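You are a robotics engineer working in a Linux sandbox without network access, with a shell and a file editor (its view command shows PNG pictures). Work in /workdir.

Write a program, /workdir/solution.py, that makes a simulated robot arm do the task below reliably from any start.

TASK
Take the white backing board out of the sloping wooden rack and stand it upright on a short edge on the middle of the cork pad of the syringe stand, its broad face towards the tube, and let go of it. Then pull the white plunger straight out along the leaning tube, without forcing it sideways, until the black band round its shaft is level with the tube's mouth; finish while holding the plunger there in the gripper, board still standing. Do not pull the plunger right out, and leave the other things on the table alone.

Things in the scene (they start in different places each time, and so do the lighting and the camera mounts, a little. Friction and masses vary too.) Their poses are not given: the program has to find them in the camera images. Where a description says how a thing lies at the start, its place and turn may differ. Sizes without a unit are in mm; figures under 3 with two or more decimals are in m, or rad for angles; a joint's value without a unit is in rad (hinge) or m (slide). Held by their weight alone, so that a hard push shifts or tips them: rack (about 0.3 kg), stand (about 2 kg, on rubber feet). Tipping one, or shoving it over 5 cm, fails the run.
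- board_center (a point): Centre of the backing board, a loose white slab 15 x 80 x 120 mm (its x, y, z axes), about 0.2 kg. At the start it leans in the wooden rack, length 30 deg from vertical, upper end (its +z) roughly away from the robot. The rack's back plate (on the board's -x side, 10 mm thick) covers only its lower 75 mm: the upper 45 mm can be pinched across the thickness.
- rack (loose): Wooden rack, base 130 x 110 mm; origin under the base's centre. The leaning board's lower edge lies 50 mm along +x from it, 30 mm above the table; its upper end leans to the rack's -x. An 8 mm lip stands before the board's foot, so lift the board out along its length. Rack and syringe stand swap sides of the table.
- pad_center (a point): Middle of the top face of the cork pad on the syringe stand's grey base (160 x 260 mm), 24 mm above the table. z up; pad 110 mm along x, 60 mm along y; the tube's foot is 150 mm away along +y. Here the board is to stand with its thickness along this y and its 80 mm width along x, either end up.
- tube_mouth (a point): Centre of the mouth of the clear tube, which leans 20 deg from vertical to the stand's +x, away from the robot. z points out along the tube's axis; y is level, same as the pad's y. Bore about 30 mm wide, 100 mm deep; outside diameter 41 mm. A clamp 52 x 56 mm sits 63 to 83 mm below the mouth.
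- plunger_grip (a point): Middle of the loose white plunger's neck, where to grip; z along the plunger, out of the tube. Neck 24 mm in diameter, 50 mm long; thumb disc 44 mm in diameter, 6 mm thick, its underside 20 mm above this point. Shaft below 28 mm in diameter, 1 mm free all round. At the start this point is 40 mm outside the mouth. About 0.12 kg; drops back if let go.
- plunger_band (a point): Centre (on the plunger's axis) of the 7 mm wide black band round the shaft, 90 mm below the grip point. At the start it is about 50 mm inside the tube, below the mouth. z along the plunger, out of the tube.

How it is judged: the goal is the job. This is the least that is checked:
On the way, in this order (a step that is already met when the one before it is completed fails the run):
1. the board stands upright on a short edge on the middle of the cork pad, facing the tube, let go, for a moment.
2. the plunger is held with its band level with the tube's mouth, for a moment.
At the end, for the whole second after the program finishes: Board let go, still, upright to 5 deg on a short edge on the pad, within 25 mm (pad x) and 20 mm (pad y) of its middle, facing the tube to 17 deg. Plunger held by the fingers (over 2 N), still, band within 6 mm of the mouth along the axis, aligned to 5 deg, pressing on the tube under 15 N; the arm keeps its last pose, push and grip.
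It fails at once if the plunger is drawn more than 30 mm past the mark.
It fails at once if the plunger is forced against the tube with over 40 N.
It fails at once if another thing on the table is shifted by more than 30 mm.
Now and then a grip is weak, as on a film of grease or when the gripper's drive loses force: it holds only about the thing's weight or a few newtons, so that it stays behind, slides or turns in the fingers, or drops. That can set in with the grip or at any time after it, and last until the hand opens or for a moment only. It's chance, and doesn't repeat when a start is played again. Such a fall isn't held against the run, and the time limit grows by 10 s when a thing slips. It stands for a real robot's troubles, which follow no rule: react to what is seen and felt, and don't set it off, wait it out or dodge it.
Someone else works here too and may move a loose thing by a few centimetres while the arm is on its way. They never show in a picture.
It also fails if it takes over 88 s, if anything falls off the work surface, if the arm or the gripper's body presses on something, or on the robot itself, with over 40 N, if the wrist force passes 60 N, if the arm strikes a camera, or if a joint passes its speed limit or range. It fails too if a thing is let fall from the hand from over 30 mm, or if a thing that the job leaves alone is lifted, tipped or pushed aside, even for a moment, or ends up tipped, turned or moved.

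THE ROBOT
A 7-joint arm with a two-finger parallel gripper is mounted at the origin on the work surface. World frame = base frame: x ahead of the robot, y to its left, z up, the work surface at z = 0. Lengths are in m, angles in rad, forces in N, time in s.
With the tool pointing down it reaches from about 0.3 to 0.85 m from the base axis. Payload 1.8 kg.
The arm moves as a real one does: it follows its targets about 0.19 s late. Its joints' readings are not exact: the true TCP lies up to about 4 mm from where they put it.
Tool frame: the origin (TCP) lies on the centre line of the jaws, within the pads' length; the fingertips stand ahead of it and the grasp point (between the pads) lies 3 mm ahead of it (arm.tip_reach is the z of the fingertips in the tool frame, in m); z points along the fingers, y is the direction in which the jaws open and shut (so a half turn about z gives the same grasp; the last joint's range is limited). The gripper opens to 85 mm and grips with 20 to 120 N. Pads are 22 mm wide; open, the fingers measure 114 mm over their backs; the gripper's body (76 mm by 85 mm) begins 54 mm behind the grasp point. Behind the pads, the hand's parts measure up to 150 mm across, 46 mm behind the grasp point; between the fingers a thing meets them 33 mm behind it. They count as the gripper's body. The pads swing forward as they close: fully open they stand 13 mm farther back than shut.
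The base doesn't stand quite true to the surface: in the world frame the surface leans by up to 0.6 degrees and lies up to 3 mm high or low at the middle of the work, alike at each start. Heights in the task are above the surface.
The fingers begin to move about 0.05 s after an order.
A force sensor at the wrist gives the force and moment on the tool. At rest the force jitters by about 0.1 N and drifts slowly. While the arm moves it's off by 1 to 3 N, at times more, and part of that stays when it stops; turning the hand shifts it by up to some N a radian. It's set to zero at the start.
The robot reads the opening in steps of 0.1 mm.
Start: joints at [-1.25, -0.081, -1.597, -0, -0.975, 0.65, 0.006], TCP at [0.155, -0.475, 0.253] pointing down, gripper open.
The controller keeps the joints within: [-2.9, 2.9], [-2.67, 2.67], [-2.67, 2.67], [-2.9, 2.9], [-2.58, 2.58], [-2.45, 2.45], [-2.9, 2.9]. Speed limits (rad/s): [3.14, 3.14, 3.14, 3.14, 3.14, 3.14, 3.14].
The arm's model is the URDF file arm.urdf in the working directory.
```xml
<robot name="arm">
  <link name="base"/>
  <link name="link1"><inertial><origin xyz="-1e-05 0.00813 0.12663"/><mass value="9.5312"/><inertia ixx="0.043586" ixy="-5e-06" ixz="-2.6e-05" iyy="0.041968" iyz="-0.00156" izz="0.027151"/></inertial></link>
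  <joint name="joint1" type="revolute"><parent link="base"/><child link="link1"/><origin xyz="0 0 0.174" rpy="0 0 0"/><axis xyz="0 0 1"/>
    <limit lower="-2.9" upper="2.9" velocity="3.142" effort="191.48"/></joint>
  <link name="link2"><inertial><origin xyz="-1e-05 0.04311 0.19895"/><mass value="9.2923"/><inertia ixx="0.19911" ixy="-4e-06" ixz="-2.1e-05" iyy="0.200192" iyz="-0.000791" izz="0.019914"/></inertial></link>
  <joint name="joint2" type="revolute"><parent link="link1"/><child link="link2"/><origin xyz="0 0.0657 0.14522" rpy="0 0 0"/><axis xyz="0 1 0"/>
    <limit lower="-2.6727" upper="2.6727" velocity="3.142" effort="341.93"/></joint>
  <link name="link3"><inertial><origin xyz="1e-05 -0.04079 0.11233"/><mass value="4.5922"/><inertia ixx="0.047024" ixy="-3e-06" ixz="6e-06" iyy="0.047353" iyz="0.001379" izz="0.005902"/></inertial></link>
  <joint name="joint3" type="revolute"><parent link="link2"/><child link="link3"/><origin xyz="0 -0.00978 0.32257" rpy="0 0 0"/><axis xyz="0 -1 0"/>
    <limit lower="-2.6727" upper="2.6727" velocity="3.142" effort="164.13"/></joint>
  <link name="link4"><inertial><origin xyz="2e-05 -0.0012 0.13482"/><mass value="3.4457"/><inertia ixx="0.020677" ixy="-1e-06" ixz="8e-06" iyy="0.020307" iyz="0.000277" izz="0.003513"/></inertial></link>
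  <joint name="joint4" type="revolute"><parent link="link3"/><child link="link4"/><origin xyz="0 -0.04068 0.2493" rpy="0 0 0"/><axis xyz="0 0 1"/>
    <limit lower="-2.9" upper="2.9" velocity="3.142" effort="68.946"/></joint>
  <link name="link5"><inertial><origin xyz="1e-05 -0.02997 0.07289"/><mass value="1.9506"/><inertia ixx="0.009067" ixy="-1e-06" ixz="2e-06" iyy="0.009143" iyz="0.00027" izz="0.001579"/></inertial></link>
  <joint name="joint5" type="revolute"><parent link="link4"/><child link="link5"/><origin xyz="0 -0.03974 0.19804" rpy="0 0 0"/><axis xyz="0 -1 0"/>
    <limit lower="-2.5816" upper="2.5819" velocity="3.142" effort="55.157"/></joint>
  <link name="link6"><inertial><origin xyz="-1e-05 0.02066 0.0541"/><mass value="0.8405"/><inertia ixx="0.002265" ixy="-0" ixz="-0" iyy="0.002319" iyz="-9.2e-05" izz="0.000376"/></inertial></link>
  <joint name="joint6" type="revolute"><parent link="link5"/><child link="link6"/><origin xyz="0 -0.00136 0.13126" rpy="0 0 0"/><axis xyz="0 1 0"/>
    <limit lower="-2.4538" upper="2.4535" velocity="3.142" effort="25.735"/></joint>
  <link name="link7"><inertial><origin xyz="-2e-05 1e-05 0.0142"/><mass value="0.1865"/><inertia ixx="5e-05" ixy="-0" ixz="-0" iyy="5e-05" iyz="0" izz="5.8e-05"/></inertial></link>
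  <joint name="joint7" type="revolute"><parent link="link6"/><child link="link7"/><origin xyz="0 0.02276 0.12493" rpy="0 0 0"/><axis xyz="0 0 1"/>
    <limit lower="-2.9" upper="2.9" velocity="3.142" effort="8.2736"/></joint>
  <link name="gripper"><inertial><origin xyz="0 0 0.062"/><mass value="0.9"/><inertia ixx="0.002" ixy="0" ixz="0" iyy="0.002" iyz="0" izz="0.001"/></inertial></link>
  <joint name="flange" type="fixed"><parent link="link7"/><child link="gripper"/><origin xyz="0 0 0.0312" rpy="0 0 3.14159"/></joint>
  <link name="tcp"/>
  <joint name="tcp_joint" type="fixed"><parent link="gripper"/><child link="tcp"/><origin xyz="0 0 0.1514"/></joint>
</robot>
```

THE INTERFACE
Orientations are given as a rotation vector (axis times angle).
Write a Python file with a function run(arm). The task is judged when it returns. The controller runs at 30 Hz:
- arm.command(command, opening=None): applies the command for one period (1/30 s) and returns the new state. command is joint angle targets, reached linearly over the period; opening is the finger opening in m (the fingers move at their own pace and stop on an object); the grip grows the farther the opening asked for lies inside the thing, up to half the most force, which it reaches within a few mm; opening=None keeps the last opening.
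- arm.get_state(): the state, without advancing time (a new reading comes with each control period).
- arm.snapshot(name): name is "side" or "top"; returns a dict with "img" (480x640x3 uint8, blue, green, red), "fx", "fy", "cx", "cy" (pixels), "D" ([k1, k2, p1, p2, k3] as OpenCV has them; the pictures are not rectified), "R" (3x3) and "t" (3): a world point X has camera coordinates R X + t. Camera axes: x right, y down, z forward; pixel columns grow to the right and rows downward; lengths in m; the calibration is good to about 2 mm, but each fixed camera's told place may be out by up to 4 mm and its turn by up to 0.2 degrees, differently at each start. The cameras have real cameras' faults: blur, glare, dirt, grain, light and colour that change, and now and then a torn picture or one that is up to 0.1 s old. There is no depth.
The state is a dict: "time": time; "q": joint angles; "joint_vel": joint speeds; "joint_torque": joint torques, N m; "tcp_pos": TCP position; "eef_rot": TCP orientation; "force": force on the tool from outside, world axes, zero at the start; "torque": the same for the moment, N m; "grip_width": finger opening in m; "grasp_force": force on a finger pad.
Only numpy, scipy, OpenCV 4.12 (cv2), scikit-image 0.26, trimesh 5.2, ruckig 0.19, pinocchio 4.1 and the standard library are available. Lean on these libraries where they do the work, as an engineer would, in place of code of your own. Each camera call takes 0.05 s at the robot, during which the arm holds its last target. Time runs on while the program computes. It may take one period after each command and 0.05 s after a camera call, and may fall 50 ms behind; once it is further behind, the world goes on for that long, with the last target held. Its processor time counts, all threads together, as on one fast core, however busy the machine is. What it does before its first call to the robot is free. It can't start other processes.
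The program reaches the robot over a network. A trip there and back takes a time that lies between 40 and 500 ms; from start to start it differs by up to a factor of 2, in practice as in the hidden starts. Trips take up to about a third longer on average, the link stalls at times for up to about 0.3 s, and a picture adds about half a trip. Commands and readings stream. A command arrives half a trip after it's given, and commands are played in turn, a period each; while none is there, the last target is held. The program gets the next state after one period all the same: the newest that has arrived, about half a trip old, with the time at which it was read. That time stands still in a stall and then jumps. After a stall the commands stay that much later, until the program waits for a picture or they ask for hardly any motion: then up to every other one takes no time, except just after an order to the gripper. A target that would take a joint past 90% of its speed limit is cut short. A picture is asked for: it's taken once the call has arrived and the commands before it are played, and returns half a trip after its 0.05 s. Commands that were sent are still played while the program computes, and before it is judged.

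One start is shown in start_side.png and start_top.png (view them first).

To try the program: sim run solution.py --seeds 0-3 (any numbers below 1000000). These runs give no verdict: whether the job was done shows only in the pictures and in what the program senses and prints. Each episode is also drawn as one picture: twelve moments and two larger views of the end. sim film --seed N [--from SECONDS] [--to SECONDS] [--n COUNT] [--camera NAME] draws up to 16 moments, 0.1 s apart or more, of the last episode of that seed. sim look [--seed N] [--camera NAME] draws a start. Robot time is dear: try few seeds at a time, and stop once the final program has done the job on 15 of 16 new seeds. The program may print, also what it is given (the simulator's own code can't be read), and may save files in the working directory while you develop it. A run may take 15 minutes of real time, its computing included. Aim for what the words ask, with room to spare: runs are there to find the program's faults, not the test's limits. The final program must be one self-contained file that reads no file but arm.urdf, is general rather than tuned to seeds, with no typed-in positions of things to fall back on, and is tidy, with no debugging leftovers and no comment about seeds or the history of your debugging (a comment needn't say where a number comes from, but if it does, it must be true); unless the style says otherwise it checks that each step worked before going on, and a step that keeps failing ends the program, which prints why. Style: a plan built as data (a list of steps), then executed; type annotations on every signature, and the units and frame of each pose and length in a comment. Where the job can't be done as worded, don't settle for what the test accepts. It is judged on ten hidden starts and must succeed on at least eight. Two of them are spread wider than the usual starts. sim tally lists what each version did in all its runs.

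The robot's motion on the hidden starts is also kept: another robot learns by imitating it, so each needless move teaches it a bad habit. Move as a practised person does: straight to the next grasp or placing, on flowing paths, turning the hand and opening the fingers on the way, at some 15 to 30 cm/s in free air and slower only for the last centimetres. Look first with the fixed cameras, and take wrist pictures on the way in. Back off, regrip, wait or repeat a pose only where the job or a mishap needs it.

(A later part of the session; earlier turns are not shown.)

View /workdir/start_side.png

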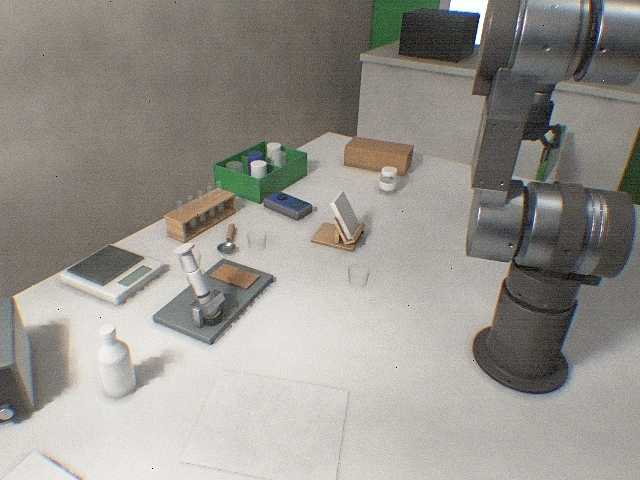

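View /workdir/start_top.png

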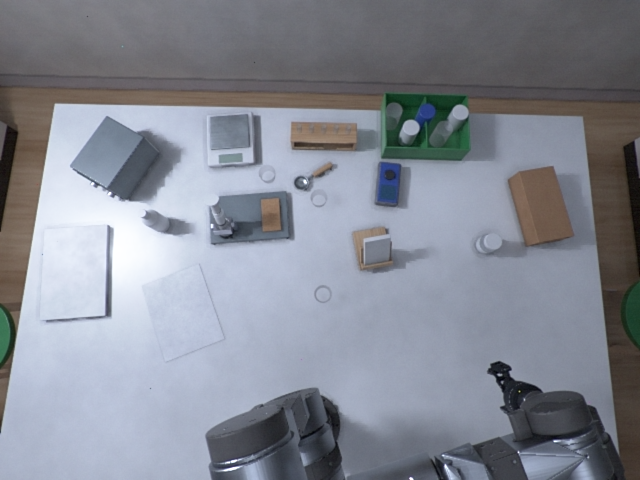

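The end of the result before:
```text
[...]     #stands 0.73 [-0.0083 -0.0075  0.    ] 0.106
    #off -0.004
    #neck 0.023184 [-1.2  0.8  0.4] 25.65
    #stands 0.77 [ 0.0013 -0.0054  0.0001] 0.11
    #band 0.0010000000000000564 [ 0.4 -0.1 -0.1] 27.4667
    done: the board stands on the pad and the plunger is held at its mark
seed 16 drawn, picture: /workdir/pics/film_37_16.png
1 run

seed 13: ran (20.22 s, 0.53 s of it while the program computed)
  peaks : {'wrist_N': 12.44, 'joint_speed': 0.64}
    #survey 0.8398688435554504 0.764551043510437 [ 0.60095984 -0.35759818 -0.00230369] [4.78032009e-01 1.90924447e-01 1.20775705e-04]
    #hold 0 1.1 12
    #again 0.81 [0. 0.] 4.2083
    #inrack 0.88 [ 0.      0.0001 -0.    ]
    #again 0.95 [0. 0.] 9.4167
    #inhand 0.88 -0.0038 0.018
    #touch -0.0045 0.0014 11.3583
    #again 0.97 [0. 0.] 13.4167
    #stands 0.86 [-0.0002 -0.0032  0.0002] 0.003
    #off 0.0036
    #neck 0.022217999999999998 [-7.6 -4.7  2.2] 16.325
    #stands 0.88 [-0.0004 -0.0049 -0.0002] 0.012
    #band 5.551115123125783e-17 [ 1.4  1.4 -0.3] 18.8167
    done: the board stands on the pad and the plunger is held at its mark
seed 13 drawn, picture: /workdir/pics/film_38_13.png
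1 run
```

```bash
cd /workdir; cat > dev/neck.py <<'E'
import sys,pickle,numpy as np,pinocchio as pin
np.set_printoptions(suppress=True,linewidth=200,precision=1)
m=pin.buildModelFromUrdf('arm.urdf');d=m.createData();f=m.getFrameId('tcp')
def fk(q):pin.framesForwardKinematics(m,d,np.array(q));return d.oMf[f].homogeneous
for s in sys.argv[1:]:
    log,_=pickle.load(open(f'data/r{s}.pkl','rb'))
    i0=max(i for i,l in enumerate(log) if l[1]==0.04);T=fk(log[i0][0]);R=T[:3,:3];F0=log[i0][2]['force'];print(s)
    for l in log[i0::3]:
        st=l[2];print('%.2f o %.1f w %.1f g %.0f'%(st['time'],l[1]*1e3,st['grip_width']*1e3,st['grasp_force']),'F',(st['force']-F0)@R,'cmd',(fk(l[0])-T)[:3,3]@R*1e3,'act',(st['tcp_pos']-T[:3,3])@R*1e3)
E
python dev/neck.py 13 2
```

```text
13
14.85 o 40.0 w 40.0 g 0 F [0. 0. 0.] cmd [0. 0. 0.] act [-0.5  0.3 -0.6]
14.95 o 37.8 w 40.0 g 0 F [-0.1 -0.2 -0.2] cmd [0. 0. 0.] act [ 0.1  0.1 -0.5]
15.04 o 35.6 w 40.0 g 0 F [-0.3 -0.2 -0.1] cmd [0. 0. 0.] act [ 0.1  0.1 -0.4]
15.15 o 33.4 w 39.3 g 0 F [-0.2 -0.1 -0. ] cmd [0. 0. 0.] act [ 0.1  0.  -0.2]
15.25 o 31.2 w 37.3 g 0 F [-0.2 -0.3 -0.1] cmd [0. 0. 0.] act [ 0.1  0.  -0.1]
15.36 o 29.0 w 34.9 g 0 F [-0.2 -0.2 -0.1] cmd [0. 0. 0.] act [ 0.  -0.  -0.1]
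15.46 o 26.8 w 32.7 g 0 F [-0.1 -0.2 -0. ] cmd [0. 0. 0.] act [ 0. -0. -0.]
15.55 o 24.6 w 30.6 g 0 F [-0.1  0.7 -0.4] cmd [0. 0. 0.] act [ 0.1  0.1 -0. ]
15.65 o 29.1 w 28.4 g 2 F [-0.4  4.  -1.2] cmd [0. 0. 0.] act [ 0.3  0.7 -0.1]
15.76 o 29.1 w 26.2 g 4 F [-0.6  7.7 -2.9] cmd [ 0.   1.1 -0. ] act [ 0.4  1.5 -0.2]
15.85 o 29.1 w 24.1 g 6 F [-0.8 11.7 -4.2] cmd [ 0.   3.1 -0. ] act [ 0.5  2.2 -0.2]
15.93 o 29.1 w 28.0 g 1 F [-0.4  2.  -0.2] cmd [0.  3.6 0. ] act [ 0.4  0.3 -0.1]
16.05 o 20.9 w 29.1 g 2 F [ 0.6  2.9 -1.8] cmd [0.  3.6 0. ] act [ 0.6 -0.2 -0. ]
16.15 o 18.7 w 29.1 g 2 F [ 0.4  2.9 -1.5] cmd [-0.   3.6 -0. ] act [ 0.7 -0.3 -0. ]
16.25 o 16.5 w 26.8 g 4 F [-0.1  7.3 -4. ] cmd [-0.   3.7 -0. ] act [0.8 0.7 0.1]
16.36 o 10.0 w 22.1 g 58 F [-0.5  2.4 -4.8] cmd [-0.1  4.  -0.2] act [ 0.9  2.4 -0.1]
16.45 o 10.0 w 22.1 g 59 F [-0.5  2.8 -5.8] cmd [ 1.2  4.1 -1. ] act [ 0.9  2.4 -0.1]
16.55 o 10.0 w 22.1 g 59 F [-0.5  2.4 -5.8] cmd [ 5.2  4.2 -3.1] act [ 1.   2.5 -0.1]
16.65 o 10.0 w 22.1 g 59 F [-0.2  1.8 -5.7] cmd [ 9.6  4.2 -5.4] act [ 1.   2.5 -0.1]
16.75 o 10.0 w 22.1 g 58 F [-0.3  0.6 -4.5] cmd [14.   4.3 -7.6] act [ 1.   2.6 -0.1]
16.84 o 10.0 w 22.1 g 59 F [-2.  -0.4  0.4] cmd [18.4  4.3 -9.8] act [ 1.   2.7 -0.3]
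16.95 o 10.0 w 22.1 g 59 F [-0.9 -0.4  1.2] cmd [ 22.9   4.3 -11.9] act [ 3.9  2.8 -1.8]
17.06 o 10.0 w 22.1 g 59 F [-1.4 -0.5  1.1] cmd [ 27.4   4.3 -14. ] act [ 8.3  2.9 -3.8]
17.15 o 10.0 w 22.1 g 59 F [-1.7 -0.9  1.4] cmd [ 31.9   4.3 -16.1] act [12.5  3.2 -6.2]
17.25 o 10.0 w 22.1 g 59 F [-1.3 -1.9  1.1] cmd [ 36.4   4.3 -18.2] act [17.9  3.6 -8.9]
17.36 o 10.0 w 22.1 g 59 F [-1.3 -2.6  2.3] cmd [ 40.9   4.3 -20.3] act [ 22.8   4.  -11.6]
17.45 o 10.0 w 22.1 g 59 F [-1.9 -3.   2.2] cmd [ 44.3   4.2 -21.8] act [ 26.8   4.2 -13.6]
17.54 o 10.0 w 22.1 g 59 F [-1.6 -3.8  2.8] cmd [ 44.9   4.1 -22. ] act [ 30.9   4.3 -15.6]
17.65 o 10.0 w 22.1 g 59 F [-1.8 -5.2  2.6] cmd [ 44.9   3.9 -22. ] act [ 35.7   4.6 -17.9]
17.75 o 10.0 w 22.1 g 59 F [-1.5 -5.2  2.9] cmd [ 45.    3.7 -21.9] act [ 40.1   4.8 -20. ]
17.84 o 10.0 w 22.1 g 59 F [-2.2 -5.6  2.2] cmd [ 45.    3.5 -21.8] act [ 43.    4.9 -21.3]
17.95 o 10.0 w 22.1 g 59 F [-2.  -6.1  2.7] cmd [ 45.    3.3 -21.8] act [ 44.    5.  -21.9]
18.04 o 10.0 w 22.1 g 59 F [-1.9 -6.1  2.9] cmd [ 45.    3.1 -21.7] act [ 44.3   5.1 -22.1]
18.06 o 10.0 w 22.1 g 59 F [-1.7 -6.   2.8] cmd [ 45.1   2.8 -21.7] act [ 44.4   5.1 -22.1]
18.25 o 10.0 w 22.1 g 59 F [-1.9 -5.3  2.7] cmd [ 45.1   2.6 -21.6] act [ 44.9   4.9 -22.3]
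18.35 o 10.0 w 22.1 g 59 F [-1.9 -5.3  2.5] cmd [ 45.1   2.4 -21.6] act [ 45.1   4.9 -22.3]
18.44 o 10.0 w 22.1 g 59 F [-1.9 -4.9  2.5] cmd [ 45.1   2.2 -21.5] act [ 45.3   4.8 -22.4]
2
26.58 o 40.0 w 40.0 g 0 F [0. 0. 0.] cmd [0. 0. 0.] act [-0.4  0.2 -0.6]
26.68 o 37.8 w 40.0 g 0 F [ 0.1 -0.2 -0.1] cmd [0. 0. 0.] act [ 0.  -0.  -0.5]
26.77 o 35.6 w 40.0 g 0 F [ 0.1 -0.1 -0.2] cmd [0. 0. 0.] act [ 0.1 -0.1 -0.3]
26.88 o 33.4 w 40.0 g 0 F [ 0.  -0.  -0.3] cmd [0. 0. 0.] act [ 0.1 -0.  -0.2]
26.98 o 31.2 w 38.6 g 0 F [-0.1 -0.1 -0.2] cmd [0. 0. 0.] act [ 0.  -0.  -0.1]
27.07 o 29.0 w 36.6 g 0 F [-0.  -0.2 -0.2] cmd [0. 0. 0.] act [ 0.  -0.  -0.1]
27.18 o 26.8 w 34.2 g 0 F [ 0.1 -0.2 -0.1] cmd [0. 0. 0.] act [-0. -0. -0.]
27.28 o 24.6 w 32.0 g 0 F [-0.  -0.2 -0.1] cmd [0. 0. 0.] act [-0. -0. -0.]
27.38 o 22.4 w 29.8 g 0 F [-0.2 -0.1 -0.2] cmd [0. 0. 0.] act [-0.1 -0.  -0. ]
27.48 o 20.2 w 27.7 g 0 F [-0.3 -0.  -0.1] cmd [0. 0. 0.] act [-0.2  0.   0. ]
27.58 o 18.0 w 25.4 g 1 F [-0.1  1.1 -0.9] cmd [0. 0. 0.] act [-0.1  0.2 -0. ]
27.68 o 24.7 w 23.5 g 15 F [ 0.4  2.7 -1.9] cmd [ 0.   0.2 -0. ] act [0.1 0.6 0. ]
27.79 o 24.7 w 22.5 g 58 F [ 0.3  3.3 -3.2] cmd [ 0.   1.2 -0. ] act [ 0.1  0.6 -0. ]
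27.88 o 16.5 w 22.5 g 58 F [ 0.2  3.3 -3.3] cmd [-0.   1.4 -0. ] act [ 0.1  0.6 -0. ]
27.98 o 10.0 w 24.1 g 1 F [ 0.1  1.8 -0.8] cmd [ 0.5  1.5 -0.4] act [ 0.   0.5 -0. ]
28.08 o 10.0 w 24.7 g 1 F [ 0.3  2.6 -1. ] cmd [ 3.9  1.5 -2. ] act [0.  0.1 0. ]
28.18 o 10.0 w 24.7 g 3 F [ 0.5  5.7 -2.2] cmd [ 8.3  1.6 -4.1] act [ 0.  -0.2  0. ]
28.28 o 10.0 w 22.5 g 58 F [ 0.1  6.4 -3.7] cmd [12.8  1.9 -6.3] act [0.1 0.  0. ]
28.36 o 10.0 w 22.5 g 58 F [-0.1  6.  -3.4] cmd [17.2  2.1 -8.5] act [0.1 0.  0. ]
28.48 o 10.0 w 22.6 g 52 F [-2.5  3.9  0.2] cmd [ 21.7   2.4 -10.7] act [ 0.1  0.1 -0. ]
28.57 o 10.0 w 23.0 g 32 F [-2.7  2.4  0.4] cmd [ 26.2   2.5 -12.8] act [ 1.6  0.3 -0.6]
28.68 o 10.0 w 23.0 g 32 F [-1.8  1.3  0.9] cmd [ 30.7   2.5 -14.9] act [ 7.5  0.4 -3.1]
28.77 o 10.0 w 23.0 g 32 F [-1.3  0.   0.6] cmd [ 35.2   2.5 -17. ] act [14.   0.6 -5.9]
28.88 o 10.0 w 23.0 g 32 F [-0.8 -0.3  1.2] cmd [ 39.7   2.5 -19.1] act [20.4  1.1 -8.9]
28.96 o 10.0 w 23.0 g 32 F [-0.8 -0.3  1. ] cmd [ 43.7   2.5 -21. ] act [ 23.5   1.4 -10.7]
29.07 o 10.0 w 23.0 g 32 F [-0.9  0.2  1.4] cmd [ 45.1   2.5 -21.6] act [ 27.7   1.7 -13.1]
29.17 o 10.0 w 23.0 g 32 F [-0.8 -0.4  1.2] cmd [ 45.1   2.5 -21.6] act [ 32.    1.8 -15.3]
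29.27 o 10.0 w 23.0 g 32 F [-1.1  0.   1.2] cmd [ 45.1   2.5 -21.6] act [ 36.7   1.8 -17.6]
29.38 o 10.0 w 23.0 g 32 F [-0.7 -0.6  1. ] cmd [ 45.1   2.5 -21.6] act [ 41.3   1.9 -19.7]
29.73 o 10.0 w 23.0 g 32 F [-1.  -1.7  1.1] cmd [ 45.1   2.5 -21.6] act [ 44.5   2.2 -21.4]
```

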